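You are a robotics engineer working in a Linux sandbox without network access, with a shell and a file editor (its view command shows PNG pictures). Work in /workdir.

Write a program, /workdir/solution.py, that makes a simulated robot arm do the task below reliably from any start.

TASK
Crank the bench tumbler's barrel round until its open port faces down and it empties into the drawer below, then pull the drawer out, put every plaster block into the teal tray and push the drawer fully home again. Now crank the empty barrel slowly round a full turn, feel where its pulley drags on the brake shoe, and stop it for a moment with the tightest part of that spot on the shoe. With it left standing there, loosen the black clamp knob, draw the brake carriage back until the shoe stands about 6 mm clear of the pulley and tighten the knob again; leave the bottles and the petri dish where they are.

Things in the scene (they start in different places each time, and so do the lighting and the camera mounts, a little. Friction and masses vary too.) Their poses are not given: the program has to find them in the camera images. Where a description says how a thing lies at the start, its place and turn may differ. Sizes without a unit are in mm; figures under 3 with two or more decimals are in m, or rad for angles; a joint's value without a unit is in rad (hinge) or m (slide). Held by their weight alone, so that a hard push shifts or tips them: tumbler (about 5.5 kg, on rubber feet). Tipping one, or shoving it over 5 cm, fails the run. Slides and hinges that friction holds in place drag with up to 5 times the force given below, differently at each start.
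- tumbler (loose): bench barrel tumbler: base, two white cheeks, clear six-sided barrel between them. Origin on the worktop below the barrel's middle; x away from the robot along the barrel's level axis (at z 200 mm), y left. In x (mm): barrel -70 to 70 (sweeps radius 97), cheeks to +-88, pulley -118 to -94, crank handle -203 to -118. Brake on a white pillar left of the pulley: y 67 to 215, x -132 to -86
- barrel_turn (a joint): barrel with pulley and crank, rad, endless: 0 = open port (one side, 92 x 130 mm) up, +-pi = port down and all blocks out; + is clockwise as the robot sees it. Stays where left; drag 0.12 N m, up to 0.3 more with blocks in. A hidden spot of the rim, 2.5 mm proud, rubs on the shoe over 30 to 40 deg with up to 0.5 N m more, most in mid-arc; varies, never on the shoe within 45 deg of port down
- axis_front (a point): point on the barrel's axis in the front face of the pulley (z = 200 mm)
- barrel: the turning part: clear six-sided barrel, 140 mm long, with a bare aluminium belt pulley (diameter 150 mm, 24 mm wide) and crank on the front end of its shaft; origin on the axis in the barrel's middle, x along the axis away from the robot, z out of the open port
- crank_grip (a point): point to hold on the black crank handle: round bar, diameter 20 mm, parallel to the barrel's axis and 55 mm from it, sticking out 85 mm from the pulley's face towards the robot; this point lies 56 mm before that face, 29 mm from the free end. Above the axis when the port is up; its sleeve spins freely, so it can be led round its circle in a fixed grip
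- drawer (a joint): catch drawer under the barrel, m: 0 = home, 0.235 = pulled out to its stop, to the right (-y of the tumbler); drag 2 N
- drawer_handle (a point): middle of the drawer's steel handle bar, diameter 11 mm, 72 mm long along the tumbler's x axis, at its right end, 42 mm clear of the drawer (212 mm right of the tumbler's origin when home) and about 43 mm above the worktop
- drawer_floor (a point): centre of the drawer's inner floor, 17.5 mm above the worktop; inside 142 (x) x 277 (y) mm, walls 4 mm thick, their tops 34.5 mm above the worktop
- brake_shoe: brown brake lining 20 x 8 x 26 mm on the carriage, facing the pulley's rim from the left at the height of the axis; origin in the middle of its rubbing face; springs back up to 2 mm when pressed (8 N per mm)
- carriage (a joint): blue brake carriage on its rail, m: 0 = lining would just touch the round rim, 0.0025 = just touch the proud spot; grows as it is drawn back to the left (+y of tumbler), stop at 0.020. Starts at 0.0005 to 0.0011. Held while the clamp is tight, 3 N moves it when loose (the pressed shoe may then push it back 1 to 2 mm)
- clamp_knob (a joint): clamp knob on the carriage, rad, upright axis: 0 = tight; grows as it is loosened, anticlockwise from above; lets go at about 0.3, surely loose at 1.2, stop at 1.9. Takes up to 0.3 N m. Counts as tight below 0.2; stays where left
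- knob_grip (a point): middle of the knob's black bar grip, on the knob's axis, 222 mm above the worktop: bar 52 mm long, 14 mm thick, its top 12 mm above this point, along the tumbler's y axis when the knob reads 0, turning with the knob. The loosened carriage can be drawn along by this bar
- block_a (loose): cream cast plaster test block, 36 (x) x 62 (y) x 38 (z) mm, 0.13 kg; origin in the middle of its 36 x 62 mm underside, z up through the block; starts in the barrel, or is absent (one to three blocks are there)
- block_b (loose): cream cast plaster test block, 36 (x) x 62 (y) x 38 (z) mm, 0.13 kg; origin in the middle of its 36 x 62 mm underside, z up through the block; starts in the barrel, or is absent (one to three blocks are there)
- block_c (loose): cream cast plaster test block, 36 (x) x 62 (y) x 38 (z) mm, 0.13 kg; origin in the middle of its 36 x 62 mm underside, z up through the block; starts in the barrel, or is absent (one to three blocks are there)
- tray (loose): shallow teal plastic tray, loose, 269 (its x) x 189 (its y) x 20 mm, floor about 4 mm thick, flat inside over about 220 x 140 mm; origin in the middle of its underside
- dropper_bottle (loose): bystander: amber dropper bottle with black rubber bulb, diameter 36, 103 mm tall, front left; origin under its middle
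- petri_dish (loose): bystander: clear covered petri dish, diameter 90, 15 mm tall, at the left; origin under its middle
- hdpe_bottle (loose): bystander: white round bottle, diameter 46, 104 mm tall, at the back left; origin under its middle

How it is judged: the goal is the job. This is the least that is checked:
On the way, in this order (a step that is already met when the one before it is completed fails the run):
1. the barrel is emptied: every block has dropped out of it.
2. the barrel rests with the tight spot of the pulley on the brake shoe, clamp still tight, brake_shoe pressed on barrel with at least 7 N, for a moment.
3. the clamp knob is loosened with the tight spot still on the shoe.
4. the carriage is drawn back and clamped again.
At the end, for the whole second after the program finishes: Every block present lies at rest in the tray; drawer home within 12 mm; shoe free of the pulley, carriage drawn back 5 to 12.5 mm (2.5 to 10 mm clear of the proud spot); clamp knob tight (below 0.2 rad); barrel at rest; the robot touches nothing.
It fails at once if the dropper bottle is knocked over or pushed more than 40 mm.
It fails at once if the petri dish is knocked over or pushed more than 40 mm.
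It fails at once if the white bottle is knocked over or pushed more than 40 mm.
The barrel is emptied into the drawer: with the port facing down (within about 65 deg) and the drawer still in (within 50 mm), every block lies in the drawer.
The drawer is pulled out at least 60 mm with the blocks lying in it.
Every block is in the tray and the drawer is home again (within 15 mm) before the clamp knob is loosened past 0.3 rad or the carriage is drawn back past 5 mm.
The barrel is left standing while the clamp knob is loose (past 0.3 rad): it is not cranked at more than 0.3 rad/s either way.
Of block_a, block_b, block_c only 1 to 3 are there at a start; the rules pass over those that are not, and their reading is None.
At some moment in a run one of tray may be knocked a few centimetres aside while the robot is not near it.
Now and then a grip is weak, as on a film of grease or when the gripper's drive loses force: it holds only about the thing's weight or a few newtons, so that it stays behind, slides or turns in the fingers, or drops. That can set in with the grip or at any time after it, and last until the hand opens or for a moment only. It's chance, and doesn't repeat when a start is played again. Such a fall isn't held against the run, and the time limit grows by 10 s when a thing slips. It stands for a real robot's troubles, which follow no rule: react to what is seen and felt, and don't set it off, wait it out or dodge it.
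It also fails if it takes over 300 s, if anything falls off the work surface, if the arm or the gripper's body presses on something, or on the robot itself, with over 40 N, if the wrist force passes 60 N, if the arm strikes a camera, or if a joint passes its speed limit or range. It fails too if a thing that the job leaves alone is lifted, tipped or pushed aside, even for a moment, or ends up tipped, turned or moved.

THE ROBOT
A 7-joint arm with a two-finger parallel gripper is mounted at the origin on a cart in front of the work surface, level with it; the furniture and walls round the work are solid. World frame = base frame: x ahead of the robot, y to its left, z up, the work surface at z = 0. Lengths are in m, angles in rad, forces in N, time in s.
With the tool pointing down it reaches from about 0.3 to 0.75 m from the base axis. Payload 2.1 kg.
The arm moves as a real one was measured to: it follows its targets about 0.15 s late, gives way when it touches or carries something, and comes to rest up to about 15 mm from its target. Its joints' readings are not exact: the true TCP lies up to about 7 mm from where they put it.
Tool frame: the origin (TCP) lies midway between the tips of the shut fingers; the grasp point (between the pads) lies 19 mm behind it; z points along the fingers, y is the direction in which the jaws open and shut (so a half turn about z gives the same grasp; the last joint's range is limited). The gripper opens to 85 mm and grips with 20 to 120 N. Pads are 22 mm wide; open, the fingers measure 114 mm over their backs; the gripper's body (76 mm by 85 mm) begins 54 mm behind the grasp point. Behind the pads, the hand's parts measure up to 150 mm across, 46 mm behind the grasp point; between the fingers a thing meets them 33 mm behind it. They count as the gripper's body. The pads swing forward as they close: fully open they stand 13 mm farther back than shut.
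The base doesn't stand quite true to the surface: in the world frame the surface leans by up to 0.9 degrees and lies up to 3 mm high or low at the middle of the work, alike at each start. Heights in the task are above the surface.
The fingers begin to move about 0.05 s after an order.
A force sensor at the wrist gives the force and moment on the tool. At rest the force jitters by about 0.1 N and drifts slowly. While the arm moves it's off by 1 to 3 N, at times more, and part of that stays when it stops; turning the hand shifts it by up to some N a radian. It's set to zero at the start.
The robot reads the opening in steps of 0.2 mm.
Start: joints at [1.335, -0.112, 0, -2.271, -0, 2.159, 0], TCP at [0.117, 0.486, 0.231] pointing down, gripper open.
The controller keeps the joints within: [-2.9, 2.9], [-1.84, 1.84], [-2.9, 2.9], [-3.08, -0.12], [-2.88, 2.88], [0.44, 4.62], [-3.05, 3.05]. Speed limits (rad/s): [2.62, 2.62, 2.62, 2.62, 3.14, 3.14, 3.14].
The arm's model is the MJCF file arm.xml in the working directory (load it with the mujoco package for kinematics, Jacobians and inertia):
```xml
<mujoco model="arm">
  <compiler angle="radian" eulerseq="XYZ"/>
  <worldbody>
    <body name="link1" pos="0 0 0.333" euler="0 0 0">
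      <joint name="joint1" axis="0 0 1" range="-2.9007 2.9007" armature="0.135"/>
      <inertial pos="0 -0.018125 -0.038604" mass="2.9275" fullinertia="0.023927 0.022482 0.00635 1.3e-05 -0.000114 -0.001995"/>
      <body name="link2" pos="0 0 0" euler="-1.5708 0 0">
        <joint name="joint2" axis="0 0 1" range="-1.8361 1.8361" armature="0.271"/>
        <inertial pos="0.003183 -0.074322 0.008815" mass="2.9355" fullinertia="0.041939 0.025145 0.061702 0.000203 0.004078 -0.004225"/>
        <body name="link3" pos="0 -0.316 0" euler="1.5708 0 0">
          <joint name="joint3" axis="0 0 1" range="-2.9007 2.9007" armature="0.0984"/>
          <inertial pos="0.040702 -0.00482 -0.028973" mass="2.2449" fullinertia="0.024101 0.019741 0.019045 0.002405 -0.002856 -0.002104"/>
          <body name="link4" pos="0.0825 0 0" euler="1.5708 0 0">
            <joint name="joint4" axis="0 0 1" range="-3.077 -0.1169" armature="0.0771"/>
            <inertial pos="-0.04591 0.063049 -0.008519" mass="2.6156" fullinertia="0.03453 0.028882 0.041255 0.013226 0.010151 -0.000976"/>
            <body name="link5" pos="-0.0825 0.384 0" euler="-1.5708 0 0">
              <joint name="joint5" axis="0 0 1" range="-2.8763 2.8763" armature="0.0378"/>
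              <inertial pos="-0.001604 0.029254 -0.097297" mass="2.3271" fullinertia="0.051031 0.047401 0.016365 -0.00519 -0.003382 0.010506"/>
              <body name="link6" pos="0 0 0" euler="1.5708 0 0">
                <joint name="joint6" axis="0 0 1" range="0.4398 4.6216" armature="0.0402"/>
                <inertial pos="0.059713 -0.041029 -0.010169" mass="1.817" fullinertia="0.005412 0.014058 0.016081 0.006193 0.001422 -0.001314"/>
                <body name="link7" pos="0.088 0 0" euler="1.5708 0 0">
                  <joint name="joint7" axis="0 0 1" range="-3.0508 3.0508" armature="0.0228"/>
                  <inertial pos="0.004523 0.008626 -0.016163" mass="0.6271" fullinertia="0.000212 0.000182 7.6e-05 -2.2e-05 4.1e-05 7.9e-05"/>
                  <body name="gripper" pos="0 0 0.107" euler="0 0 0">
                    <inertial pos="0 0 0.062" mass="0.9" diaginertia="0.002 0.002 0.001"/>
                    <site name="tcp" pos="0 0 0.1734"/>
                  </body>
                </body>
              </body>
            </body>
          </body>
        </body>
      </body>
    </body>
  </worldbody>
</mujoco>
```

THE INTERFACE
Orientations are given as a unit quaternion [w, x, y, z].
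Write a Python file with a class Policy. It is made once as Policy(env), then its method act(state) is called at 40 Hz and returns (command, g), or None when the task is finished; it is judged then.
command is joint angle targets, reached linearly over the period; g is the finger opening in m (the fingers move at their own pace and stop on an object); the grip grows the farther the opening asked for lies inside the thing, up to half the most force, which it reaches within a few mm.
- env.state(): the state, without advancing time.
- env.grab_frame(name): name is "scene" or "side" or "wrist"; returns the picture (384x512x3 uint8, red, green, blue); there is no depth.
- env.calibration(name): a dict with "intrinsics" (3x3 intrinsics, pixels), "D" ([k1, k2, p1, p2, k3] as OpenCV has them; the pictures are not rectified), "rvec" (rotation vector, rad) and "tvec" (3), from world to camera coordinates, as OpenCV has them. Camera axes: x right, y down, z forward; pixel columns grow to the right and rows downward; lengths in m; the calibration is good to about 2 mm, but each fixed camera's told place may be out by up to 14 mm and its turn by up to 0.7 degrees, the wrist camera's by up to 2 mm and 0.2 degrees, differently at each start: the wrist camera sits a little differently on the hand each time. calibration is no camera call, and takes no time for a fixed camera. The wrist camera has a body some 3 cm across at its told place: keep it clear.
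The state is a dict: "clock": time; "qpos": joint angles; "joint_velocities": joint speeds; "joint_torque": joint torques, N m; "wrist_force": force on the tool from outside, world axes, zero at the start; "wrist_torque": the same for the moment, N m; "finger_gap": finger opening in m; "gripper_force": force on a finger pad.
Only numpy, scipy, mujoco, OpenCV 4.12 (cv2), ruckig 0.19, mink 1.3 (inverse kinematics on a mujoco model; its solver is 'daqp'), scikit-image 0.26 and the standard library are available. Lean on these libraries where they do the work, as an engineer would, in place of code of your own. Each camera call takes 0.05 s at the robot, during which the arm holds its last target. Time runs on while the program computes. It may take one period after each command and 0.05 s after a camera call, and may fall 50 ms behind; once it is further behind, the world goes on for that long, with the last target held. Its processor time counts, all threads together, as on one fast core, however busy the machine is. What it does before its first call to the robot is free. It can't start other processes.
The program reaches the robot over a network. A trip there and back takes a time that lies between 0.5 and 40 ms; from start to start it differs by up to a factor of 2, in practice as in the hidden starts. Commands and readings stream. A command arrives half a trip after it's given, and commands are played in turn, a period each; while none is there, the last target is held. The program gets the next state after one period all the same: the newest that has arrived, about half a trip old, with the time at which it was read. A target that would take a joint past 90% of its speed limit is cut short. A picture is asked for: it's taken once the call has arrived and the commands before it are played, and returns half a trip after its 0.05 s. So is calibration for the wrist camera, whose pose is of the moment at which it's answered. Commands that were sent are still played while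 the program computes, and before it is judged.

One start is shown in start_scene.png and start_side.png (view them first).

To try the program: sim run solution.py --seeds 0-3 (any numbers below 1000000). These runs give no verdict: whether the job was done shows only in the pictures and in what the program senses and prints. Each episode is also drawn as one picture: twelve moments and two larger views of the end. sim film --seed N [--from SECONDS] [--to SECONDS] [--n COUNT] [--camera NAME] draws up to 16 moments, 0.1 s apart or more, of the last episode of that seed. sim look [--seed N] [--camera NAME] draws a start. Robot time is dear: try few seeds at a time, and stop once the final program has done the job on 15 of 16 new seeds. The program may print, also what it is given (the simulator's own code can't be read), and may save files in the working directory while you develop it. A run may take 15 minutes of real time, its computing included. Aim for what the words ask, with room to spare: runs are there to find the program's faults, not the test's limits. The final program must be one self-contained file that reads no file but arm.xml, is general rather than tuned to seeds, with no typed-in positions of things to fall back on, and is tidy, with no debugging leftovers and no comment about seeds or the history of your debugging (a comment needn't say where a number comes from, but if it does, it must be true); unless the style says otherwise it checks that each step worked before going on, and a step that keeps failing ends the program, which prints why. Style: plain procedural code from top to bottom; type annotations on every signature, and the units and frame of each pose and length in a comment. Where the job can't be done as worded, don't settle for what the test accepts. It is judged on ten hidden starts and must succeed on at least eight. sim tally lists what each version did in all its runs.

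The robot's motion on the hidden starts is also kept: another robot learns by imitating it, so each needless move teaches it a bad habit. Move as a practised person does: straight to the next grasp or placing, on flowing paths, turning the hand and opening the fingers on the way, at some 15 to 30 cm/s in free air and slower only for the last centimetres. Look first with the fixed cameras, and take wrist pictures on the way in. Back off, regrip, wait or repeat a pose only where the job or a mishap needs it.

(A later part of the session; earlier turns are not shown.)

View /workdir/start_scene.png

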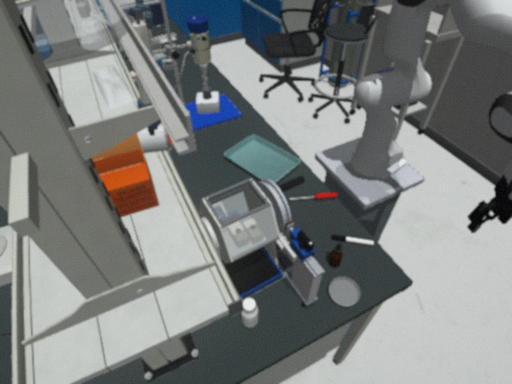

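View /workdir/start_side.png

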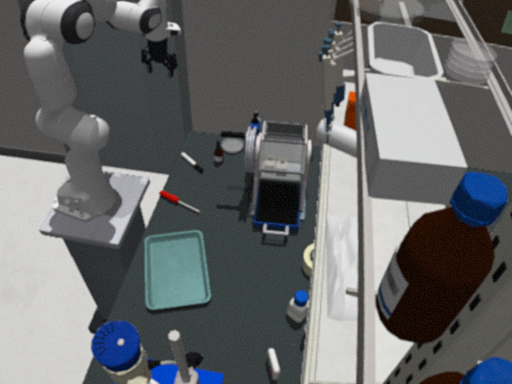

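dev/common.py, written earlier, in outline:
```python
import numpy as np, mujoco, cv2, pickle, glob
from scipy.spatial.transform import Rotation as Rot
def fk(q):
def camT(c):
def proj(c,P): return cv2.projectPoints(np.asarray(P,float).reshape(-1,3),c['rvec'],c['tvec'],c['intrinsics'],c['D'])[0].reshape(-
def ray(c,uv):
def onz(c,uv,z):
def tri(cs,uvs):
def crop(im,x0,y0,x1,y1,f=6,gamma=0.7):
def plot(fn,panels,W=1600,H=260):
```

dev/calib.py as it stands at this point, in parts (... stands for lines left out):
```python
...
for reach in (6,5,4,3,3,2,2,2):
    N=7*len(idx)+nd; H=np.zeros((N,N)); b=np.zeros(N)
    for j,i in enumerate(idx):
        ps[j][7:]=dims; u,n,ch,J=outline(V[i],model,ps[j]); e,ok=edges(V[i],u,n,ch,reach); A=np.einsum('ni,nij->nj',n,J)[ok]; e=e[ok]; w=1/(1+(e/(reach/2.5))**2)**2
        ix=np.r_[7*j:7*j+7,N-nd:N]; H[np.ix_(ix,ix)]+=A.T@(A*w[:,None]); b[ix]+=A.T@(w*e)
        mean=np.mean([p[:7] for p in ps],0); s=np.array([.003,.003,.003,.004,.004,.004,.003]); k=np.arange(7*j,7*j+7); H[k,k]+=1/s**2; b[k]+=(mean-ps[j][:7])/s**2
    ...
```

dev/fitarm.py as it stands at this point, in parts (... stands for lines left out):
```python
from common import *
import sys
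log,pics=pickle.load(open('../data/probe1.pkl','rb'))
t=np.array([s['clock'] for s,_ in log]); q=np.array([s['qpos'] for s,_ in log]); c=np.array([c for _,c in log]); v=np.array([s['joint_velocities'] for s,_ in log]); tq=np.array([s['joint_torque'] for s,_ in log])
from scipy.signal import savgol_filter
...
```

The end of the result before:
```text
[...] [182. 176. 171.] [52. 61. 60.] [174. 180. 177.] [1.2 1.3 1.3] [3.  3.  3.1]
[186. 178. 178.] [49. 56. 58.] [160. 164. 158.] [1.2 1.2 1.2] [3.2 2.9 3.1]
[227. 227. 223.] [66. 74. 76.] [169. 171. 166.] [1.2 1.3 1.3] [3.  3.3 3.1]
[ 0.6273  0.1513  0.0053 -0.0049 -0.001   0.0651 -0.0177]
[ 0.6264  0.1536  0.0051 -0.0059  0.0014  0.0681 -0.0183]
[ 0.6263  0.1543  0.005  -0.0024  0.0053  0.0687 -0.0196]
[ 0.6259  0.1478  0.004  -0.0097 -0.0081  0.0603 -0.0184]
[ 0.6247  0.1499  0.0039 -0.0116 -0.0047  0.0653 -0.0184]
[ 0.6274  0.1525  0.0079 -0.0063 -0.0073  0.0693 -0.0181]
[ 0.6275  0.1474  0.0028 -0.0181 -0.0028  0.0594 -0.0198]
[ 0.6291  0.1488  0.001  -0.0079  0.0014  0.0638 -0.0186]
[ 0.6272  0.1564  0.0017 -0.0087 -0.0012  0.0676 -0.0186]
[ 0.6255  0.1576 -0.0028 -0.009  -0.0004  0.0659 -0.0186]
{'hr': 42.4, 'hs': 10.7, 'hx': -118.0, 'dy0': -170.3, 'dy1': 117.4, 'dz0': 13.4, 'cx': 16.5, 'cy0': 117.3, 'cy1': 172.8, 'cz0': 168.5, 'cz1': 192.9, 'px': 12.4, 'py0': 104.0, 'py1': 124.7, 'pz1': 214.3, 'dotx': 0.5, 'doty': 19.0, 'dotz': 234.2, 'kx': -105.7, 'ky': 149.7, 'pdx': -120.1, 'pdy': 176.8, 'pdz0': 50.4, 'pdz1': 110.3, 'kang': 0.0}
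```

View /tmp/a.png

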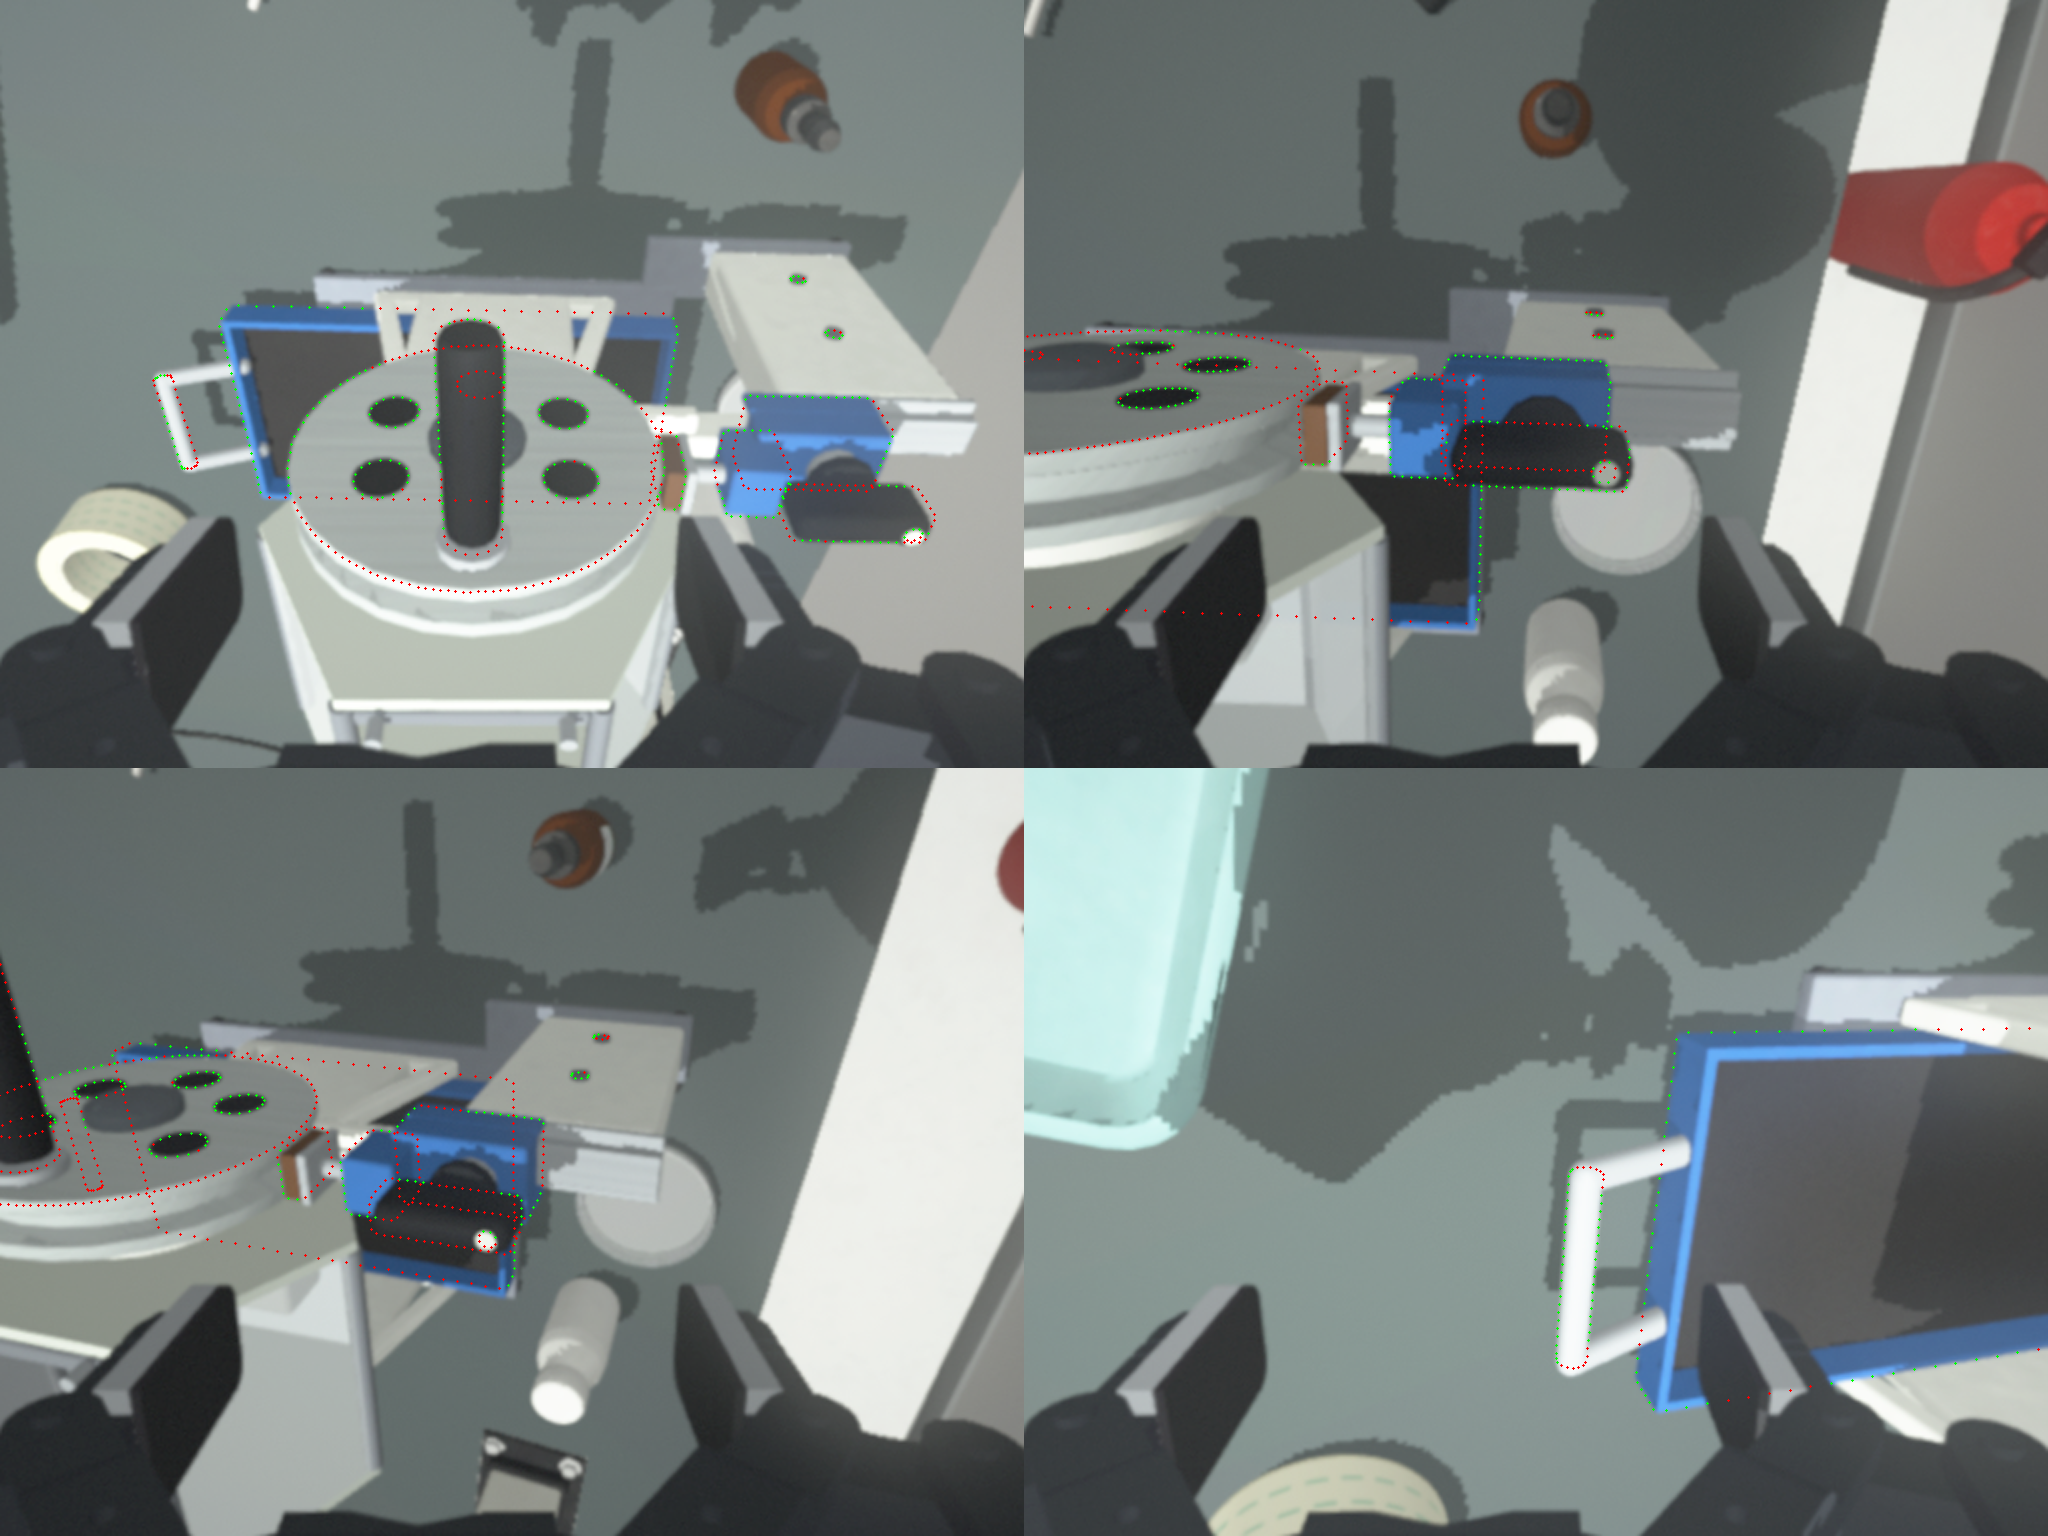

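```bash
cd /workdir; mkdir -p src; cat > src/10_head.py <<'E'
"""Empty the bench tumbler into the tray, feel out its tight spot and set the brake shoe clear of it.

Units are m, rad, N and s unless a comment says otherwise. Frames:
  world    the robot's base frame.
  tumbler  origin on the worktop below the barrel's middle, x along the barrel's axis, y left, z up.
  tool     z along the fingers, y the way the jaws open.
A body's pose is [x, y, z, roll, pitch, yaw] in the world frame.
A hand pose is [x, y, z, lean about x, lean about y, yaw] of the grasp point in the world frame: the hand
points straight down, is turned by yaw and then leant by the rotation vector (lean x, lean y, 0).
"""
from collections import deque
from collections.abc import Callable, Generator
from dataclasses import dataclass, field
from itertools import product
from typing import Any, NamedTuple

import cv2
import mink
import mujoco
import numpy as np
import ruckig
from scipy.ndimage import gaussian_filter1d
from scipy.spatial.transform import Rotation

Array = np.ndarray
Command = tuple[Array, float]  # joint targets (rad), finger opening (m)
type Steps[Result] = Generator[Command, None, Result]  # one command a period, then a result
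Parts = list[tuple[Array, int]]  # convex parts: corners (m) and the map in which the part stands out


class Failure(Exception):
    """A step that cannot be completed."""


E
cat > src/20_arm.py <<'E'
# ---------------------------------------------------------------- the arm

PERIOD = 0.025  # s
DELAY = 4  # periods from a command to the reading that shows it
GRASP_DEPTH = 0.019  # m from the grasp point to the TCP, tool z
FULLY_OPEN = 0.085  # m between the pads
FAST, SLOW = 0.28, 0.09  # m/s, in free air and over the last centimetres
LEVER = np.array([1, 1, 1, 0.25, 0.25, 0.15])  # m of travel that one unit of each hand coordinate counts as
# The arm behaves as springs and dampers in its joints and at its flange, with dry friction in the joints.
JOINT_SPRING = np.array([40, 30, 50, 25, 35, 25, 10.0])  # N m/rad
JOINT_DAMPER = np.array([4, 6, 5, 5, 3, 2, 1.0])  # N m s/rad
FLANGE_SPRING = np.array([750, 750, 750, 15, 15, 15.0])  # N/m, N m/rad
FLANGE_DAMPER = np.array([37, 37, 37, 2, 2, 2.0])  # N s/m, N m s/rad
JOINT_FRICTION = np.array([0.85, 1.0, 0.6, 0.9, 0.75, 0.9, 0.47])  # N m
JOINT_SAG = np.array([0, -1.3, 0, 0.9, 0.06, 0.1, 0])  # N m of weight that the arm does not hold by itself


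@dataclass
class Robot:
    """The link to the robot and what the motion code remembers between periods."""
    env: Any
    state: dict[str, Any]
    plan: mink.Configuration  # the joint angles the arm is meant to have
    tasks: tuple[mink.FrameTask, mink.PostureTask]
    reading: mujoco.MjData  # kinematics of the joint angles as read
    history: deque[Array]  # the last planned joint angles, rad
    pose: Array = field(default_factory=lambda: np.zeros(6))  # planned hand pose
    opening: float = FULLY_OPEN  # m, as ordered
    sliding: Array = field(default_factory=lambda: np.zeros(7))  # way each joint last moved, -1 to 1
    trim: Array = field(default_factory=lambda: np.zeros(7))  # rad added to the targets to cancel what is left


def connect(env: Any) -> Robot:
    """Load the arm's model and start the plan where the arm stands."""
    model = mujoco.MjModel.from_xml_path("arm.xml")
    elbow_up = mink.PostureTask(model, cost=[0, 0, 0.01, 0, 0, 0, 0])
    elbow_up.set_target(np.zeros(7))
    state = env.state()
    robot = Robot(env, state, mink.Configuration(model, state["qpos"]),
                  (mink.FrameTask("tcp", "site", 1.0, 0.3), elbow_up), mujoco.MjData(model),
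                  deque([state["qpos"]] * (DELAY + 1), maxlen=DELAY + 1))
    robot.pose = felt_pose(robot)
    return robot


def wrapped(angle: float, period: float = 2 * np.pi) -> float:
    """The angle (rad) brought to within half a period of zero."""
    return (angle + period / 2) % period - period / 2


def tool_axes(pose: Array) -> Array:
    """The tool's axes, as columns in the world frame, at a hand pose."""
    cos, sin = np.cos(pose[5]), np.sin(pose[5])
    return cv2.Rodrigues(np.array([pose[3], pose[4], 0.0]))[0] @ [[cos, sin, 0], [sin, -cos, 0], [0, 0, -1]]


def backed(pose: Array, distance: float) -> Array:
    """The hand pose drawn back along the fingers by a distance (m)."""
    return pose - np.r_[distance * tool_axes(pose)[:, 2], 0, 0, 0]


def felt_pose(robot: Robot) -> Array:
    """The hand pose that the joint readings give."""
    robot.reading.qpos[:] = robot.state["qpos"]
    mujoco.mj_kinematics(robot.plan.model, robot.reading)
    axes = robot.reading.site_xmat[0].reshape(3, 3)
    lean = np.cross([0, 0, -1], axes[:, 2])
    lean /= np.sinc(np.arccos(np.clip(-axes[2, 2], -1, 1)) / np.pi)
    upright = cv2.Rodrigues(-lean)[0] @ axes
    yaw = robot.pose[5] + wrapped(np.arctan2(upright[1, 0], upright[0, 0]) - robot.pose[5])
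    return np.r_[robot.reading.site_xpos[0] - GRASP_DEPTH * axes[:, 2], lean[:2], yaw]


def drive(robot: Robot, pose: Array, push: Array | None = None) -> Command:
    """The command that takes the hand to a pose in one period.

    push is the force and moment (world axes, at the grasp point) that the hand is to exert. Without it the
    hand counts as free, and what is left of its error is trimmed away while it moves slowly.
    """
    model, data, axes = robot.plan.model, robot.plan.data, tool_axes(pose)
    robot.tasks[0].set_target(mink.SE3.from_rotation_and_translation(
        mink.SO3.from_matrix(axes), pose[:3] + GRASP_DEPTH * axes[:, 2]))
    for _ in range(2):
        robot.plan.integrate_inplace(mink.solve_ik(robot.plan, robot.tasks, PERIOD, "daqp", damping=1e-6), PERIOD)
    joints, past = robot.plan.q, robot.history
    speed = (joints - past[-1]) / PERIOD
    acceleration = (joints - past[-1] - past[-2] + past[-3]) / (2 * PERIOD ** 2)
    robot.sliding = np.clip(robot.sliding + (joints - past[-1]) / 0.001, -1, 1)

    flange, grasp, inertia = np.zeros((6, 7)), np.zeros((6, 7)), np.zeros(7)
    body = model.body("gripper").id
    mujoco.mj_jacBody(model, data, flange[:3], flange[3:], body)
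    mujoco.mj_jac(model, data, grasp[:3], grasp[3:], pose[:3], body)
    mujoco.mj_forward(model, data)
    mujoco.mj_mulM(model, data, inertia, acceleration)
    spring = np.diag(JOINT_SPRING) + flange.T * FLANGE_SPRING @ flange
    damper = np.diag(JOINT_DAMPER) + flange.T * FLANGE_DAMPER @ flange
    torque = inertia + damper @ speed + JOINT_FRICTION * robot.sliding + JOINT_SAG
    if push is None:
        calm = np.exp(-np.linalg.norm((joints - past[0]) / 0.03) ** 2)
        robot.trim += PERIOD * (3 * calm * (past[-DELAY] - robot.state["qpos"]) - (1 - calm) * robot.trim)
        robot.trim = np.clip(robot.trim, -0.02, 0.02)
    else:
        torque += grasp.T @ push
    past.append(joints)
    robot.pose = pose
    return joints + robot.trim + np.linalg.solve(spring, torque), robot.opening


def ramp(length: float, speed: float, acceleration: float) -> tuple[Array, int]:
    """Share of a length (m) covered after each period of a smooth move, and the periods that braking takes."""
    if length < 1e-5:
        return np.ones(1), 0
    order, trajectory = ruckig.InputParameter(1), ruckig.Trajectory(1)
    order.target_position, order.max_velocity = [length], [speed]
    order.max_acceleration, order.max_jerk = [acceleration], [6 * acceleration]
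    ruckig.Ruckig(1).calculate(order, trajectory)
    times = PERIOD * np.arange(1, np.ceil(trajectory.duration / PERIOD) + 1)
    shares = np.array([trajectory.at_time(min(time, trajectory.duration))[0][0] for time in times]) / length
    steps = np.diff(shares, prepend=0)
    return shares, int(np.argmax(steps[::-1] > 0.99 * steps.max()))


def route(start: Array, legs: tuple[tuple[Array, float], ...]) -> Array:
    """Hand poses, one a period, along legs of (hand pose, m/s); each leg begins while the one before it brakes."""
    steps, braking = np.zeros((0, 6)), 0
    for before, (pose, speed) in zip([start] + [pose for pose, _ in legs], legs):
        shares, next_braking = ramp(float(np.linalg.norm((pose - before) * LEVER)), speed, 1.0)
        first = len(steps) - min(braking, next_braking)
        steps = np.pad(steps, ((0, first + len(shares) - len(steps)), (0, 0)))
        steps[first:] += np.outer(np.diff(shares, prepend=0), pose - before)
        braking = next_braking
    return start + np.cumsum(steps, axis=0)


def move(robot: Robot, *legs: tuple[Array, float], opening: float | None = None) -> Steps[None]:
    """Flow through free air along legs of (hand pose, m/s); the fingers go to opening (m) after the first 5 cm."""
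    start = robot.pose
    for pose in route(start, legs):
        if opening is not None and np.linalg.norm(pose[:3] - start[:3]) > 0.05:
            robot.opening = opening
        yield drive(robot, pose)


def settle(robot: Robot, tolerance: float = 0.0015) -> Steps[None]:
    """Let the hand catch up with its plan, to within a tolerance (m) or for 0.6 s at most."""
    for period in range(24):
        if period >= DELAY and np.linalg.norm(felt_pose(robot)[:3] - robot.pose[:3]) < tolerance:
            return
        yield drive(robot, robot.pose)


def set_fingers(robot: Robot, opening: float) -> Steps[float]:
    """Send the fingers to an opening (m) and return the gap (m) at which they stop."""
    robot.opening = opening
    gaps = []
    while len(gaps) < 8 or (np.ptp(gaps[-3:]) > 0.0003 and len(gaps) < 60):
        yield drive(robot, robot.pose, np.zeros(6))
        gaps.append(robot.state["finger_gap"])
    return gaps[-1]


class Stroke(NamedTuple):
    """What was felt while a part was led along its guide."""
    trouble: str  # empty if the part arrived
    places: Array  # the guide's coordinate (m or rad) in each period
    drags: Array  # N against the motion in each period


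def lead(robot: Robot, guide: Callable[[float], Array], start: float, goal: float, speed: float,
         width: float, limit: float, stray: float = 0.008) -> Steps[Stroke]:
    """Lead a gripped part along its guide, pushing as hard as its drag asks for.

    guide maps the part's coordinate (m or rad) to a hand pose; speed is in that unit a second. The stroke ends
    early if the fingers leave the part's width (m), the force passes limit (N) or the hand strays (m) off the guide.
    """
    def tangent(place: float) -> Array:
        return (guide(place + 1e-4) - guide(place - 1e-4)) / 2e-4 * LEVER

    scale, way = float(np.linalg.norm(tangent(start))), np.sign(goal - start)
    shares, _ = ramp(abs(goal - start) * scale, speed * scale, min(0.5, 4 * speed * scale))
    aims = np.r_[start + (goal - start) * shares, np.full(100, goal)]
    shift = robot.pose - guide(start)
    place, effort, places, drags, trouble = start, 0.0, [], [], "it sticks"
    for period, aim in enumerate(aims):
        offset, along = (felt_pose(robot) - guide(place)) * LEVER, tangent(place) / scale
        place += offset @ along / scale
        load = np.r_[robot.state["wrist_force"], 0, 0, robot.state["wrist_torque"][2]] / LEVER
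        places.append(place)
        drags.append(-way * load @ along)
        if abs(robot.state["finger_gap"] - width) > 0.004:
            trouble = "the grip gave way"
            break
        if np.linalg.norm(load[:3]) > limit:
            trouble = "it takes too much force"
            break
        if np.linalg.norm((offset - offset @ along * along)[:3]) > stray:
            trouble = "it slid in the fingers"
            break
        if period >= len(shares) and way * (goal - place) * scale < 0.0005:
            trouble = ""
            break
        lag = (aims[max(period - DELAY, 0)] - place) * scale
        effort = np.clip(effort + PERIOD * 2500 * lag, -limit, limit)
        fading = shift * max(0.0, 1 - period / 12)
        push = effort * tangent(aim) / scale * LEVER
        yield drive(robot, guide(aim) + fading, push)
    start_pose, push = robot.pose, effort * tangent(place) / scale * LEVER
    for share in np.linspace(0, 1, 7)[1:]:
        yield drive(robot, start_pose + share * (guide(place) - start_pose), (1 - share) * push)
    return Stroke(trouble, np.array(places), np.array(drags))


E
cat > src/30_vision.py <<'E'
# ---------------------------------------------------------------- pictures

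DARK, LIGHT, BLUE, TEAL, CREAM = range(5)  # the maps of a view


class View(NamedTuple):
    """A rectified picture, as maps in which each kind of surface stands out, and its camera."""
    maps: Array  # 5 x rows x columns
    projection: Array  # 3 x 4, world (m) to pixels


def make_view(picture: Array, calibration: dict[str, Array]) -> View:
    """Rectify a picture and split it into maps; the colour maps run from 0 to 1 in light and shade alike."""
    intrinsics = calibration["intrinsics"]
    rectified = cv2.undistort(picture, intrinsics, calibration["D"]).astype(np.float32)
    red, green, blue = cv2.split(cv2.GaussianBlur(rectified, (0, 0), 0.8))
    light = np.sqrt((red + green + blue) / 384)
    bluish = np.clip(3 * (blue - red) / (blue + red + 30) - 0.2, 0, 1)
    teal = np.clip(14 * (green - red) / (green + red + 30) - 0.7, 0, 1) * (blue < 1.12 * green)
    cream = np.clip((red - 70) / 60, 0, 1) * np.clip(1.5 + 30 * (red - blue) / (red + blue + 30), 0, 1)
    extrinsics = np.c_[cv2.Rodrigues(calibration["rvec"])[0], calibration["tvec"]]
    return View(np.stack([-light, light, bluish, teal, cream]), intrinsics @ extrinsics)


def look(robot: Robot, camera: str) -> View:
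    """Take a picture; the wrist camera must be nearly still."""
    return make_view(robot.env.grab_frame(camera), robot.env.calibration(camera))


def pixels(view: View, points: Array) -> Array:
    """Where world points (m) appear in a view."""
    image = points @ view.projection[:, :3].T + view.projection[:, 3]
    return image[..., :2] / image[..., 2:]


def sample(view: View, maps: Array, places: Array) -> Array:
    """Map values at pixel places (n x m x 2); row i is read from map maps[i]."""
    rows, columns = view.maps.shape[1:]
    u = np.clip(places[..., 0], 0, columns - 1)
    v = np.clip(places[..., 1], 0, rows - 1) + rows * maps[:, None]
    return cv2.remap(view.maps.reshape(-1, columns), u.astype(np.float32), v.astype(np.float32), cv2.INTER_LINEAR)


def box(x: tuple[float, float], y: tuple[float, float], z: tuple[float, float]) -> Array:
    """The corners of a box with these extents (m)."""
    return np.array(list(product(x, y, z)))


def disc(centre: tuple[float, float, float], radius: float, axis: int, corners: int = 12) -> Array:
    """A polygon (m) round a centre, square to the x, y or z axis (0, 1, 2)."""
    angles = np.arange(corners) * 2 * np.pi / corners
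    return centre + radius * np.roll(np.c_[0 * angles, np.cos(angles), np.sin(angles)], axis, axis=1)


def body_axes(pose: Array) -> Array:
    """A body's axes as columns in the world frame."""
    return Rotation.from_euler("xyz", pose[3:6]).as_matrix()


def to_world(pose: Array, points: Any) -> Array:
    """Points (m) of a body's own frame in the world frame."""
    return np.asarray(points) @ body_axes(pose).T + pose[:3]


def to_body(pose: Array, points: Array) -> Array:
    """World points (m) in a body's own frame."""
    return (points - pose[:3]) @ body_axes(pose)


def placed(pose: Array, parts: Parts) -> Parts:
    """Parts of a body moved from its own frame to the world frame."""
    axes = body_axes(pose)
    return [(corners @ axes.T + pose[:3], kind) for corners, kind in parts]


class Outline(NamedTuple):
    """Points along the silhouettes of a model's parts."""
    places: Array  # n x 2, pixels
    normals: Array  # n x 2, into the part
    maps: Array  # n
    slopes: Array  # n x 2 x parameters: pixels moved by one unit of each parameter


def outline(view: View, model: Callable[[Array], Parts], values: Array, free: Array) -> Outline:
    """The silhouettes of a model at these parameter values; slopes are worked out for the free parameters."""
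    def corners_at(trial: Array) -> Array:
        return pixels(view, np.vstack([corners for corners, _ in model(trial)]))

    corners = corners_at(values)
    slopes = np.zeros((*corners.shape, len(values)))
    for index in np.flatnonzero(free):
        slopes[..., index] = (corners_at(values + 1e-4 * np.eye(len(values))[index]) - corners) / 1e-4
    sides, first = [], 0
    for part, kind in model(values):
        hull = first + cv2.convexHull(corners[first:first + len(part)].astype(np.float32), returnPoints=False).ravel()
        sides.append(np.c_[hull, np.roll(hull, -1), np.full(len(hull), kind)])
        first += len(part)
    sides = np.vstack(sides)
    counts = np.clip(np.linalg.norm(corners[sides[:, 1]] - corners[sides[:, 0]], axis=1) / 4, 1, 25).astype(int)
    tails, heads, maps = np.repeat(sides, counts, axis=0).T
    shares = np.concatenate([(np.arange(count) + 0.5) / count for count in counts])
    spans = corners[heads] - corners[tails]
    return Outline(corners[tails] + shares[:, None] * spans,
                   spans @ [[0, 1], [-1, 0]] / (np.linalg.norm(spans, axis=1, keepdims=True) + 1e-9), maps,
                   slopes[tails] + shares[:, None, None] * (slopes[heads] - slopes[tails]))


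def find_edges(view: View, line: Outline, reach: int) -> tuple[Array, Array]:
    """For each outline point, the pixels along its normal to the best edge within reach, and whether there is one."""
    steps = np.arange(-reach - 2, reach + 3)
    profiles = sample(view, line.maps, line.places[:, None] + steps[:, None] * line.normals[:, None])
    rises, steps = profiles[:, 2:] - profiles[:, :-2], steps[1:-1]
    best = 1 + np.argmax((rises * (1 - 0.5 * (steps / (reach + 1)) ** 2))[:, 1:-1], axis=1)
    before, peak, after = (rises[np.arange(len(best)), best + side] for side in (-1, 0, 1))
    inside = np.all((line.places > 6) & (line.places < np.array(view.maps.shape[:0:-1]) - 6), axis=1)
    found = inside & (peak > 0.05) & (peak >= before) & (peak >= after)
    return steps[best] + 0.5 * (before - after) / np.minimum(before - 2 * peak + after, -1e-6), found


def search(view: View, model: Callable[[Array], Parts], values: Array, changes: Array) -> tuple[Array, float]:
    """Of small changes (one a row) to a model's parameters, the values that put it best on edges, and their score."""
    line = outline(view, model, values, changes.any(axis=0))
    places = line.places[:, None] + np.einsum("nij,mj->nmi", line.slopes, changes, optimize=True)
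    inner, outer = (sample(view, line.maps, places + side * line.normals[:, None]) for side in (4, -4))
    scores = np.clip(inner - outer, -0.2, 0.4).mean(axis=0)
    return values + changes[np.argmax(scores)], float(scores.max())


def refine(view: View, model: Callable[[Array], Parts], values: Array, doubt: Array,
           reaches: tuple[int, ...] = (8, 5, 3, 3)) -> tuple[Array, float]:
    """Pull a model onto the edges in a view; doubt is how far each parameter may be out.

    Returns the new values and the share of the outline that lies on an edge.
    """
    change, support = np.zeros(len(values)), 0.0
    for reach in reaches:
        line = outline(view, model, values + change * doubt, doubt > 0)
        misses, found = find_edges(view, line, reach)
        slopes, misses = np.einsum("ni,nij->nj", line.normals, line.slopes)[found] * doubt, misses[found]
        step = np.zeros(len(values))
        for spread in reach / np.array([2, 3, 4]):
            weights = 0.1 / (1 + ((misses - slopes @ step) / spread) ** 2) ** 2
            step = np.linalg.solve(slopes.T * weights @ slopes + np.eye(len(values)),
                                   slopes.T @ (weights * misses) - change)
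        change += step
        support = np.sum(np.abs(misses - slopes @ step) < 1.3) / len(found)
    return values + change * doubt, float(support)


def shifts(size: int, step: float, reach: dict[int, float]) -> Array:
    """A grid of changes to the parameters named in reach, each within its reach, the others left at zero."""
    grid = np.array(list(product(*(np.arange(-span, span + step / 2, step) for span in reach.values()))))
    changes = np.zeros((len(grid), size))
    changes[:, list(reach)] = grid
    return changes


MAP_CELL = 0.003  # m, side of a cell in a top-down map


def match_from_above(view: View, image: Array, height: float, pattern: Callable[[Array, Array], Array],
                     radius: float, yaws: Array) -> tuple[Array, float]:
    """Search the bench within the arm's reach for a flat pattern at a height (m, world).

    pattern gives the weight of each place (x, y in the thing's frame, within radius). Returns the best pose and
    the weighted sum of image there.
    """
    corner = np.array([0.2, -0.65]) - radius  # m, world x and y of the map's first cell
    cells = tuple(int(size) for size in (np.array([0.65, 1.15]) + 2 * radius) / MAP_CELL)
    plane = np.array([[MAP_CELL, 0, corner[0]], [0, MAP_CELL, corner[1]], [0, 0, height], [0, 0, 1]])
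    plan = cv2.warpPerspective(image, view.projection @ plane, cells, flags=cv2.INTER_LINEAR | cv2.WARP_INVERSE_MAP)
    half = int(radius / MAP_CELL)
    y, x = np.mgrid[-half:half + 1, -half:half + 1] * MAP_CELL
    best = (np.zeros(6), -np.inf)
    for yaw in yaws:
        template = pattern(x * np.cos(yaw) + y * np.sin(yaw), y * np.cos(yaw) - x * np.sin(yaw))
        _, score, _, cell = cv2.minMaxLoc(cv2.matchTemplate(plan, template.astype(np.float32), cv2.TM_CCORR))
        if score > best[1]:
            best = (np.r_[corner + (np.array(cell) + half) * MAP_CELL, 0, 0, 0, yaw], score)
    return best


# ---------------------------------------------------------------- the tumbler

# The tumbler's estimate is its pose followed by its four joints. All sizes below: m, tumbler frame.
TURN, DRAWER, CARRIAGE, KNOB = 6, 7, 8, 9
AXIS_HEIGHT, CRANK_RADIUS, CRANK_WIDTH = 0.2, 0.055, 0.020
PULLEY_FACE, CRANK_GRIP, CRANK_END = -0.118, -0.174, -0.203  # x
DRAWER_HALF_WIDTH, DRAWER_ENDS = 0.075, (-0.169, 0.116)  # outside; x, and y when home
DRAWER_FLOOR, DRAWER_RIM, DRAWER_STOP = 0.0175, 0.0345, 0.235
HANDLE, HANDLE_WIDTH = np.array([0, -0.212, 0.043]), 0.011  # drawer handle when home
KNOB_GRIP, KNOB_WIDTH = np.array([-0.106, 0.149, 0.222]), 0.014  # with the carriage at 0
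CARRIAGE_START, PROUD = 0.0008, 0.0025


def round_axis(x: float, radius: float, turn: float) -> tuple[float, float, float]:
    """The point (m, tumbler frame) at a radius from the barrel's axis, turn (rad) clockwise from the top."""
    return x, -radius * np.sin(turn), AXIS_HEIGHT + radius * np.cos(turn)


def crank_parts(tumbler: Array) -> Parts:
    """The crank handle and the five dark holes in the pulley's face."""
    turn = tumbler[TURN]
    handle = np.vstack([disc(round_axis(x, CRANK_RADIUS, turn), CRANK_WIDTH / 2, 0) for x in (CRANK_END, -0.124)])
    holes = [disc(round_axis(PULLEY_FACE, 0.0424, turn + hole * np.pi / 3), 0.011, 0) for hole in range(1, 6)]
    return placed(tumbler, [(corners, DARK) for corners in [handle, *holes]])


def drawer_parts(tumbler: Array) -> Parts:
    """The blue drawer and its handle bar."""
    slide = np.array([0, -tumbler[DRAWER], 0])
    body = box((-DRAWER_HALF_WIDTH, DRAWER_HALF_WIDTH), DRAWER_ENDS, (0.0135, DRAWER_RIM))
    bar = np.vstack([disc((x, HANDLE[1], HANDLE[2]), HANDLE_WIDTH / 2, 0, 8) for x in (-0.038, 0.038)])
    return placed(tumbler, [(body + slide, BLUE), (bar + slide, LIGHT)])


def brake_parts(tumbler: Array) -> Parts:
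    """The blue carriage with its post, and the two dark screws in the pillar under it."""
    slide = np.array([KNOB_GRIP[0], tumbler[CARRIAGE], 0])
    carriage = box((-0.0162, 0.0162), (0.1168, 0.1717), (0.1688, 0.1926))
    post = box((-0.0121, 0.0121), (0.1035, 0.1236), (0.188, 0.214))
    screws = [(disc((-0.120, 0.1768, z), 0.0047, 0, 8), DARK) for z in (0.0504, 0.1103)]
    return placed(tumbler, [(carriage + slide, BLUE), (post + slide, BLUE), *screws])


def knob_parts(tumbler: Array) -> Parts:
    """The knob's black bar and the white dot on its left end."""
    knob = np.r_[KNOB_GRIP + [0, tumbler[CARRIAGE], 0], 0, 0, tumbler[KNOB]]
    bar = np.vstack([box((-0.007, 0.007), (-0.022, 0.022), (-0.008, 0.007)),
                     box((-0.003, 0.003), (-0.026, 0.026), (-0.008, 0.010))])
    return placed(tumbler, placed(knob, [(bar, DARK), (disc((0, 0.019, 0.0122), 0.0037, 2), LIGHT)]))


def front_parts(tumbler: Array) -> Parts:
    """All that shows from in front of the pulley."""
    return crank_parts(tumbler) + brake_parts(tumbler) + drawer_parts(tumbler)


def doubt_of(place: float, yaw: float, joints: dict[int, float]) -> Array:
    """How far a tumbler estimate may be out: in place (m), in yaw (rad) and in the joints named."""
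    doubt = np.array([place, place, min(place, 0.005), 0.005, 0.005, yaw, 0, 0, 0, 0])
    doubt[list(joints)] = list(joints.values())
    return doubt


def spot_tumbler(view: View) -> Array:
    """A rough tumbler estimate from the side camera, which sees the drawer's blue right end round its dark floor."""
    def drawer_end(x: Array, y: Array) -> Array:
        depth = np.minimum(DRAWER_HALF_WIDTH - np.abs(x), y + 0.06)  # m inside the drawer's outside
        rim, beside = (np.abs(depth) < 0.006) & (y < 0.06), (np.abs(depth) > 0.012) & (depth > -0.025) & (y < 0.06)
        return rim / rim.sum() - beside / beside.sum()

    end, score = match_from_above(view, view.maps[BLUE], DRAWER_RIM, drawer_end, 0.135, np.arange(-0.6, 0.61, 0.06))
    if score < 0.2:
        raise Failure("the side camera does not show the tumbler's drawer")
    tumbler = np.r_[to_world(end, [0, -0.06 - DRAWER_ENDS[0], 0]), end[3:], 0, 0, CARRIAGE_START, 0]
    doubt = np.array([0.01, 0.01, 0, 0, 0, 0.05, 0, 0, 0, 0])
    return refine(view, lambda values: drawer_parts(values) + brake_parts(values)[:2], tumbler, doubt)[0]


def fit_crank(view: View, tumbler: Array, reach: float) -> tuple[Array, float]:
    """The tumbler and its crank's angle from a wrist view of the front; the estimate may be out by reach (m)."""
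    def still_parts(values: Array) -> Parts:
        return brake_parts(values) + drawer_parts(values)

    if reach > 0.01:
        tumbler, _ = search(view, still_parts, tumbler, shifts(10, 0.004, {0: reach, 1: reach}))
        tumbler, _ = refine(view, still_parts, tumbler, doubt_of(0.01, 0.04, {}), (12, 8, 4))
    turns = tumbler[TURN] + np.arange(-np.pi, np.pi, np.pi / 24)
    nudges = shifts(10, 0.003, {0: 0.003, 1: 0.006})
    tumbler, _ = max((search(view, crank_parts, np.r_[tumbler[:TURN], turn, tumbler[TURN + 1:]], nudges)
                      for turn in turns), key=lambda found: found[1])
    tumbler, _ = refine(view, front_parts, tumbler, doubt_of(0.005, 0.02, {TURN: 0.1}))
    return refine(view, crank_parts, tumbler, doubt_of(0.001, 0.002, {TURN: 0.03}), (3,))


def fit_drawer(view: View, tumbler: Array, reach: float) -> tuple[Array, float]:
    """The tumbler from a wrist view of the drawer, which may be reach (m) from where it is thought to be."""
    moved, _ = search(view, drawer_parts, tumbler, shifts(10, 0.003, {0: 0.009, DRAWER: reach}))
    return refine(view, drawer_parts, moved, doubt_of(0.004, 0.01, {DRAWER: reach}))


E
cat > src/50_job.py <<'E'
# ---------------------------------------------------------------- the job

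ATTEMPTS = 4
CRANK_LEAN, DRAWER_LEAN = 0.35, 0.2  # rad, wrist towards the robot: clear of the pulley and of the shelves


def hand_at(tumbler: Array, point: Any, lean: float, yaw: float = 0.0) -> Array:
    """The hand pose with the grasp point at a point (m, tumbler frame), leaning back and turned from x (rad)."""
    heading = tumbler[5]
    return np.r_[to_world(tumbler, point), lean * np.sin(heading), -lean * np.cos(heading), heading + yaw]


def crank_pose(tumbler: Array, turn: float) -> Array:
    """The hand pose that holds the crank handle at a turn (rad) of the barrel."""
    return hand_at(tumbler, round_axis(CRANK_GRIP, CRANK_RADIUS, turn), CRANK_LEAN)


def grip_crank(robot: Robot, tumbler: Array, reach: float, *way: tuple[Array, float]) -> Steps[Array]:
    """Go by way of these legs to the crank, look at it, grip it and return the new tumbler estimate."""
    for _ in range(ATTEMPTS):
        _, y, z = round_axis(0, CRANK_RADIUS, tumbler[TURN])
        yield from move(robot, *way, (hand_at(tumbler, [-0.215, y, z + 0.095], CRANK_LEAN), FAST))
        yield from settle(robot, 0.004)
        seen, support = fit_crank(look(robot, "wrist"), tumbler, reach)
        print("crank", seen.round(4), support)
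        way = ()
        if support < 0.4:
            continue
        tumbler, robot.opening = seen, 0.05
        grip = crank_pose(tumbler, tumbler[TURN])
        yield from move(robot, (backed(grip, 0.05), FAST), (grip, SLOW))
        yield from settle(robot)
        gap = yield from set_fingers(robot, 0.0)
        if abs(gap - CRANK_WIDTH) < 0.004:
            return tumbler
        yield from set_fingers(robot, 0.06)
        way = ((backed(grip, 0.05), FAST),)
    raise Failure("the crank handle could not be found and gripped")


def turn_crank(robot: Robot, tumbler: Array, goal: float, speed: float) -> Steps[Stroke]:
    """Lead the gripped crank to a turn (rad) at a speed (rad/s) and note in the estimate where it stops."""
    stroke = yield from lead(robot, lambda turn: crank_pose(tumbler, turn), tumbler[TURN], goal, speed,
                             CRANK_WIDTH, 35.0)
    tumbler[TURN] = stroke.places[-1]
    return stroke


def let_go(robot: Robot, opening: float) -> Steps[tuple[Array, float]]:
    """Open the fingers (m) and return the leg that draws them clear."""
    yield from set_fingers(robot, opening)
    return backed(robot.pose, 0.055), FAST


def handle_pose(tumbler: Array, out: float) -> Array:
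    """The hand pose that holds the drawer's handle, with the drawer out by this much (m)."""
    return hand_at(tumbler, HANDLE + [0, -out, 0.005], DRAWER_LEAN)


def run_job(robot: Robot) -> Steps[None]:
    tumbler = spot_tumbler(look(robot, "side"))
    print("coarse", tumbler.round(4))
    tumbler = yield from grip_crank(robot, tumbler, 0.04)
    stroke = yield from turn_crank(robot, tumbler, np.pi, 1.3)
    print(stroke.trouble, stroke.places[-1])
    clear = yield from let_go(robot, 0.045)
    yield from move(robot, clear, (hand_at(tumbler, [-0.17, -0.19, 0.2], 0.3), FAST), (backed(handle_pose(tumbler, 0.01), 0.09), FAST), opening=0.085)
    yield from settle(robot, 0.004)
    near, support = fit_drawer(look(robot, "wrist"), tumbler, 0.012)
    print("drawer", near.round(4), support)
    robot.opening = 0.036
    grip = handle_pose(near, near[DRAWER])
    yield from move(robot, (backed(grip, 0.04), FAST), (grip, SLOW))
    yield from settle(robot)
    print((yield from set_fingers(robot, 0.0)))
    stroke = yield from lead(robot, lambda out: handle_pose(near, out), near[DRAWER], near[DRAWER] + 0.225, 0.17, HANDLE_WIDTH, 28.0, 0.012)
    print(stroke.trouble, stroke.places[-1])
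    near[DRAWER] = stroke.places[-1]
    clear = yield from let_go(robot, 0.036)
    yield from move(robot, clear, (hand_at(near, [-0.01, -0.06 - near[DRAWER], 0.19], 0.1), FAST), opening=0.085)
    yield from settle(robot, 0.004)
    near, support = fit_drawer(look(robot, "wrist"), near, 0.012)
    print("drawer", near.round(4), support)
    look(robot, "side")
    yield from move(robot, (hand_at(near, [0.03, -0.06 - near[DRAWER], 0.15], 0.1), FAST), opening=0.085)
    yield from settle(robot, 0.004)
    look(robot, "wrist")


E
cat > src/90_policy.py <<'E'
class Policy:
    """Plays the job one command at a time."""

    def __init__(self, env: Any) -> None:
        self.robot = connect(env)
        self.steps = run_job(self.robot)

    def act(self, state: dict[str, Any]) -> Command | None:
        self.robot.state = state
        try:
            return next(self.steps, None)
        except Failure as failure:
            print(f"Stopped: {failure}.")
            return None
E
cat > dev/wrap.py <<'E'

# ---- development logging (not part of the solution)
import pickle as _pk, time as _tm, traceback as _tb
np.set_printoptions(precision=4, suppress=True, linewidth=170)
_L = dict(ticks=[], pics=[], calls=[])
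_now = [0.0]
class _Env:
    def __init__(s, e): s.e = e
    def state(s): return s.e.state()
    def grab_frame(s, n): s.im = s.e.grab_frame(n); return s.im
    def calibration(s, n):
        c = s.e.calibration(n); _L['pics'].append((n, s.im, c, _now[0])); return c
def _rec(name):
    f = globals()[name]
    def g(*a, **k):
        args = [x.copy() if isinstance(x, np.ndarray) else (None if isinstance(x, (View, Robot)) else x) for x in a]
        t = _tm.process_time(); r = f(*a, **k)
        import copy
        _L['calls'].append((name, len(_L['pics']) - 1, args, copy.deepcopy(r), _tm.process_time() - t, _now[0])); return r
    globals()[name] = g
for _n in 'spot_tumbler fit_crank fit_drawer fit_brake find_blocks find_tray fit_tray tight_spot best_grasp'.split():
    if _n in globals(): _rec(_n)
_lead = lead
def lead(*a, **k):
    t = _now[0]; r = yield from _lead(*a, **k); _L['calls'].append(('lead', -1, a[2:], tuple(r), _now[0] - t, t)); return r
_print = print
def print(*a): _print('[%.1f]' % _now[0], *a)
_P = Policy
class Policy(_P):
    def __init__(s, env):
        s.id = '%05d' % (int(abs(env.calibration('scene')['tvec'][0]) * 1e7) % 100000); _print('log', s.id)
        super().__init__(_Env(env))
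    def act(s, st):
        _now[0] = st['clock']
        try: r = super().act(st)
        except Exception: _print(_tb.format_exc()); r = None
        if r is not None:
            if '_fault' in globals(): r = _fault(s.robot, st, r)
            _L['ticks'].append((st, r, s.robot.pose.copy(), felt_pose(s.robot), s.robot.trim.copy()))
        if r is None:
            for n in ('side', 'scene', 'wrist'): s.robot.env.grab_frame(n); s.robot.env.calibration(n)
        if r is None or len(_L['ticks']) % 400 == 0: _pk.dump(_L, open('data/log_%s.pkl' % s.id, 'wb')) if r is None or _PERIODIC else None
        return r
_PERIODIC = False
E
cat > dev/build.sh <<'E'
cd /workdir; cat src/*.py > solution.py; cat solution.py dev/wrap.py > dev/run.py
E
sh dev/build.sh; cd dev; cat > t_coarse.py <<'E'
import sys; sys.path.insert(0,'/workdir')
from common import *
import solution as S, time
def draw(v,im,c,model,p,f=2):
    im=cv2.undistort(im,c['intrinsics'],c['D']); im=cv2.resize((255*(im[:,:,::-1]/255.)**.8).astype(np.uint8),None,fx=f,fy=f,interpolation=cv2.INTER_CUBIC)
    l=S.outline(v,model,p,np.zeros(len(p))); e,ok=S.find_edges(v,l,3)
    for a,b,c in zip(l.places,ok,e): cv2.circle(im,tuple(int(x) for x in np.round((a+.5)*f-.5)),1,(0,255,0) if b and abs(c)<1.3 else (0,0,255),-1)
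    return im
if __name__=='__main__':
  for f in sorted(glob.glob('../data/start*')):
    D=pickle.load(open(f,'rb')); t=time.time(); v=S.make_view(*D['side']); t1=time.time(); p=S.spot_tumbler(v); print(f,p[:6],t1-t,time.time()-t1)
  log,pics=pickle.load(open('../data/probe1.pkl','rb'))
  for i in (0,1):
    v=S.make_view(*pics[i][:2])
    for k in range(5):
        p=np.r_[.626,.153,0,0,0,.066,0,0,.0008,0]; p[[0,1,5,6]]+=np.random.uniform(-1,1,4)*[.028,.028,.04,2]; t=time.time(); print(*S.fit_crank(v,p,.04),time.time()-t)
E
python t_coarse.py
```

```text
../data/start_02893565.pkl [ 0.5647  0.1697  0.      0.      0.     -0.1028] 0.024959564208984375 0.06884002685546875
../data/start_02a251ee.pkl [0.6199 0.1559 0.     0.     0.     0.0138] 0.16579723358154297 0.05755734443664551
../data/start_02aa3c63.pkl [ 0.6599  0.1695  0.      0.      0.     -0.0162] 0.007689476013183594 0.058892250061035156
../data/start_02c047bc.pkl [ 0.5938  0.0684  0.      0.      0.     -0.0028] 0.0074198246002197266 0.05735182762145996
../data/start_02c4d320.pkl [ 0.6008  0.1687  0.      0.      0.     -0.0113] 0.007172584533691406 0.056107282638549805
../data/start_02c8e7eb.pkl [0.6246 0.0583 0.     0.     0.     0.0045] 0.007257938385009766 0.058216094970703125
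../data/start_02d4352a.pkl [0.6201 0.154  0.     0.     0.     0.0999] 0.007343292236328125 0.05940389633178711
../data/start_02df4aab.pkl [0.5923 0.0634 0.     0.     0.     0.007 ] 0.007231235504150391 0.05753135681152344
[ 0.6268  0.1519  0.0059 -0.0026 -0.0011  0.066  -0.025   0.      0.0008  0.    ] 0.7964601769911505 0.18685603141784668
[ 0.6269  0.1521  0.0058 -0.0025 -0.0013  0.0666 -0.0234  0.      0.0008  0.    ] 0.8141592920353983 0.1809546947479248
[ 0.6268  0.1521  0.0059 -0.0024 -0.0012  0.0667 -0.0237  0.      0.0008  0.    ] 0.8230088495575221 0.18026304244995117
[ 0.627   0.1518  0.0057 -0.0031 -0.0015  0.0655 -0.0226  0.      0.0008  0.    ] 0.831858407079646 0.18048477172851562
[ 0.6271  0.1518  0.0057 -0.0029 -0.0017  0.0656 -0.0222  0.      0.0008  0.    ] 0.8495575221238938 0.18912696838378906
[ 0.6264  0.154   0.0056 -0.0029 -0.0013  0.0679 -0.0231  0.      0.0008  0.    ] 0.7786885245901639 0.18408203125
[ 0.6264  0.1539  0.0055 -0.0034 -0.0012  0.0675 -0.0232  0.      0.0008  0.    ] 0.7786885245901639 0.1886920928955078
[ 0.6265  0.154   0.0056 -0.0032 -0.0016  0.0675 -0.0226  0.      0.0008  0.    ] 0.7786885245901639 0.1966564655303955
[ 0.6265  0.1538  0.0056 -0.0034 -0.0014  0.0671 -0.0227  0.      0.0008  0.    ] 0.7868852459016393 0.18352556228637695
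[ 0.6265  0.154   0.0056 -0.0032 -0.0016  0.0676 -0.0227  0.      0.0008  0.    ] 0.7868852459016393 0.18433427810668945
```

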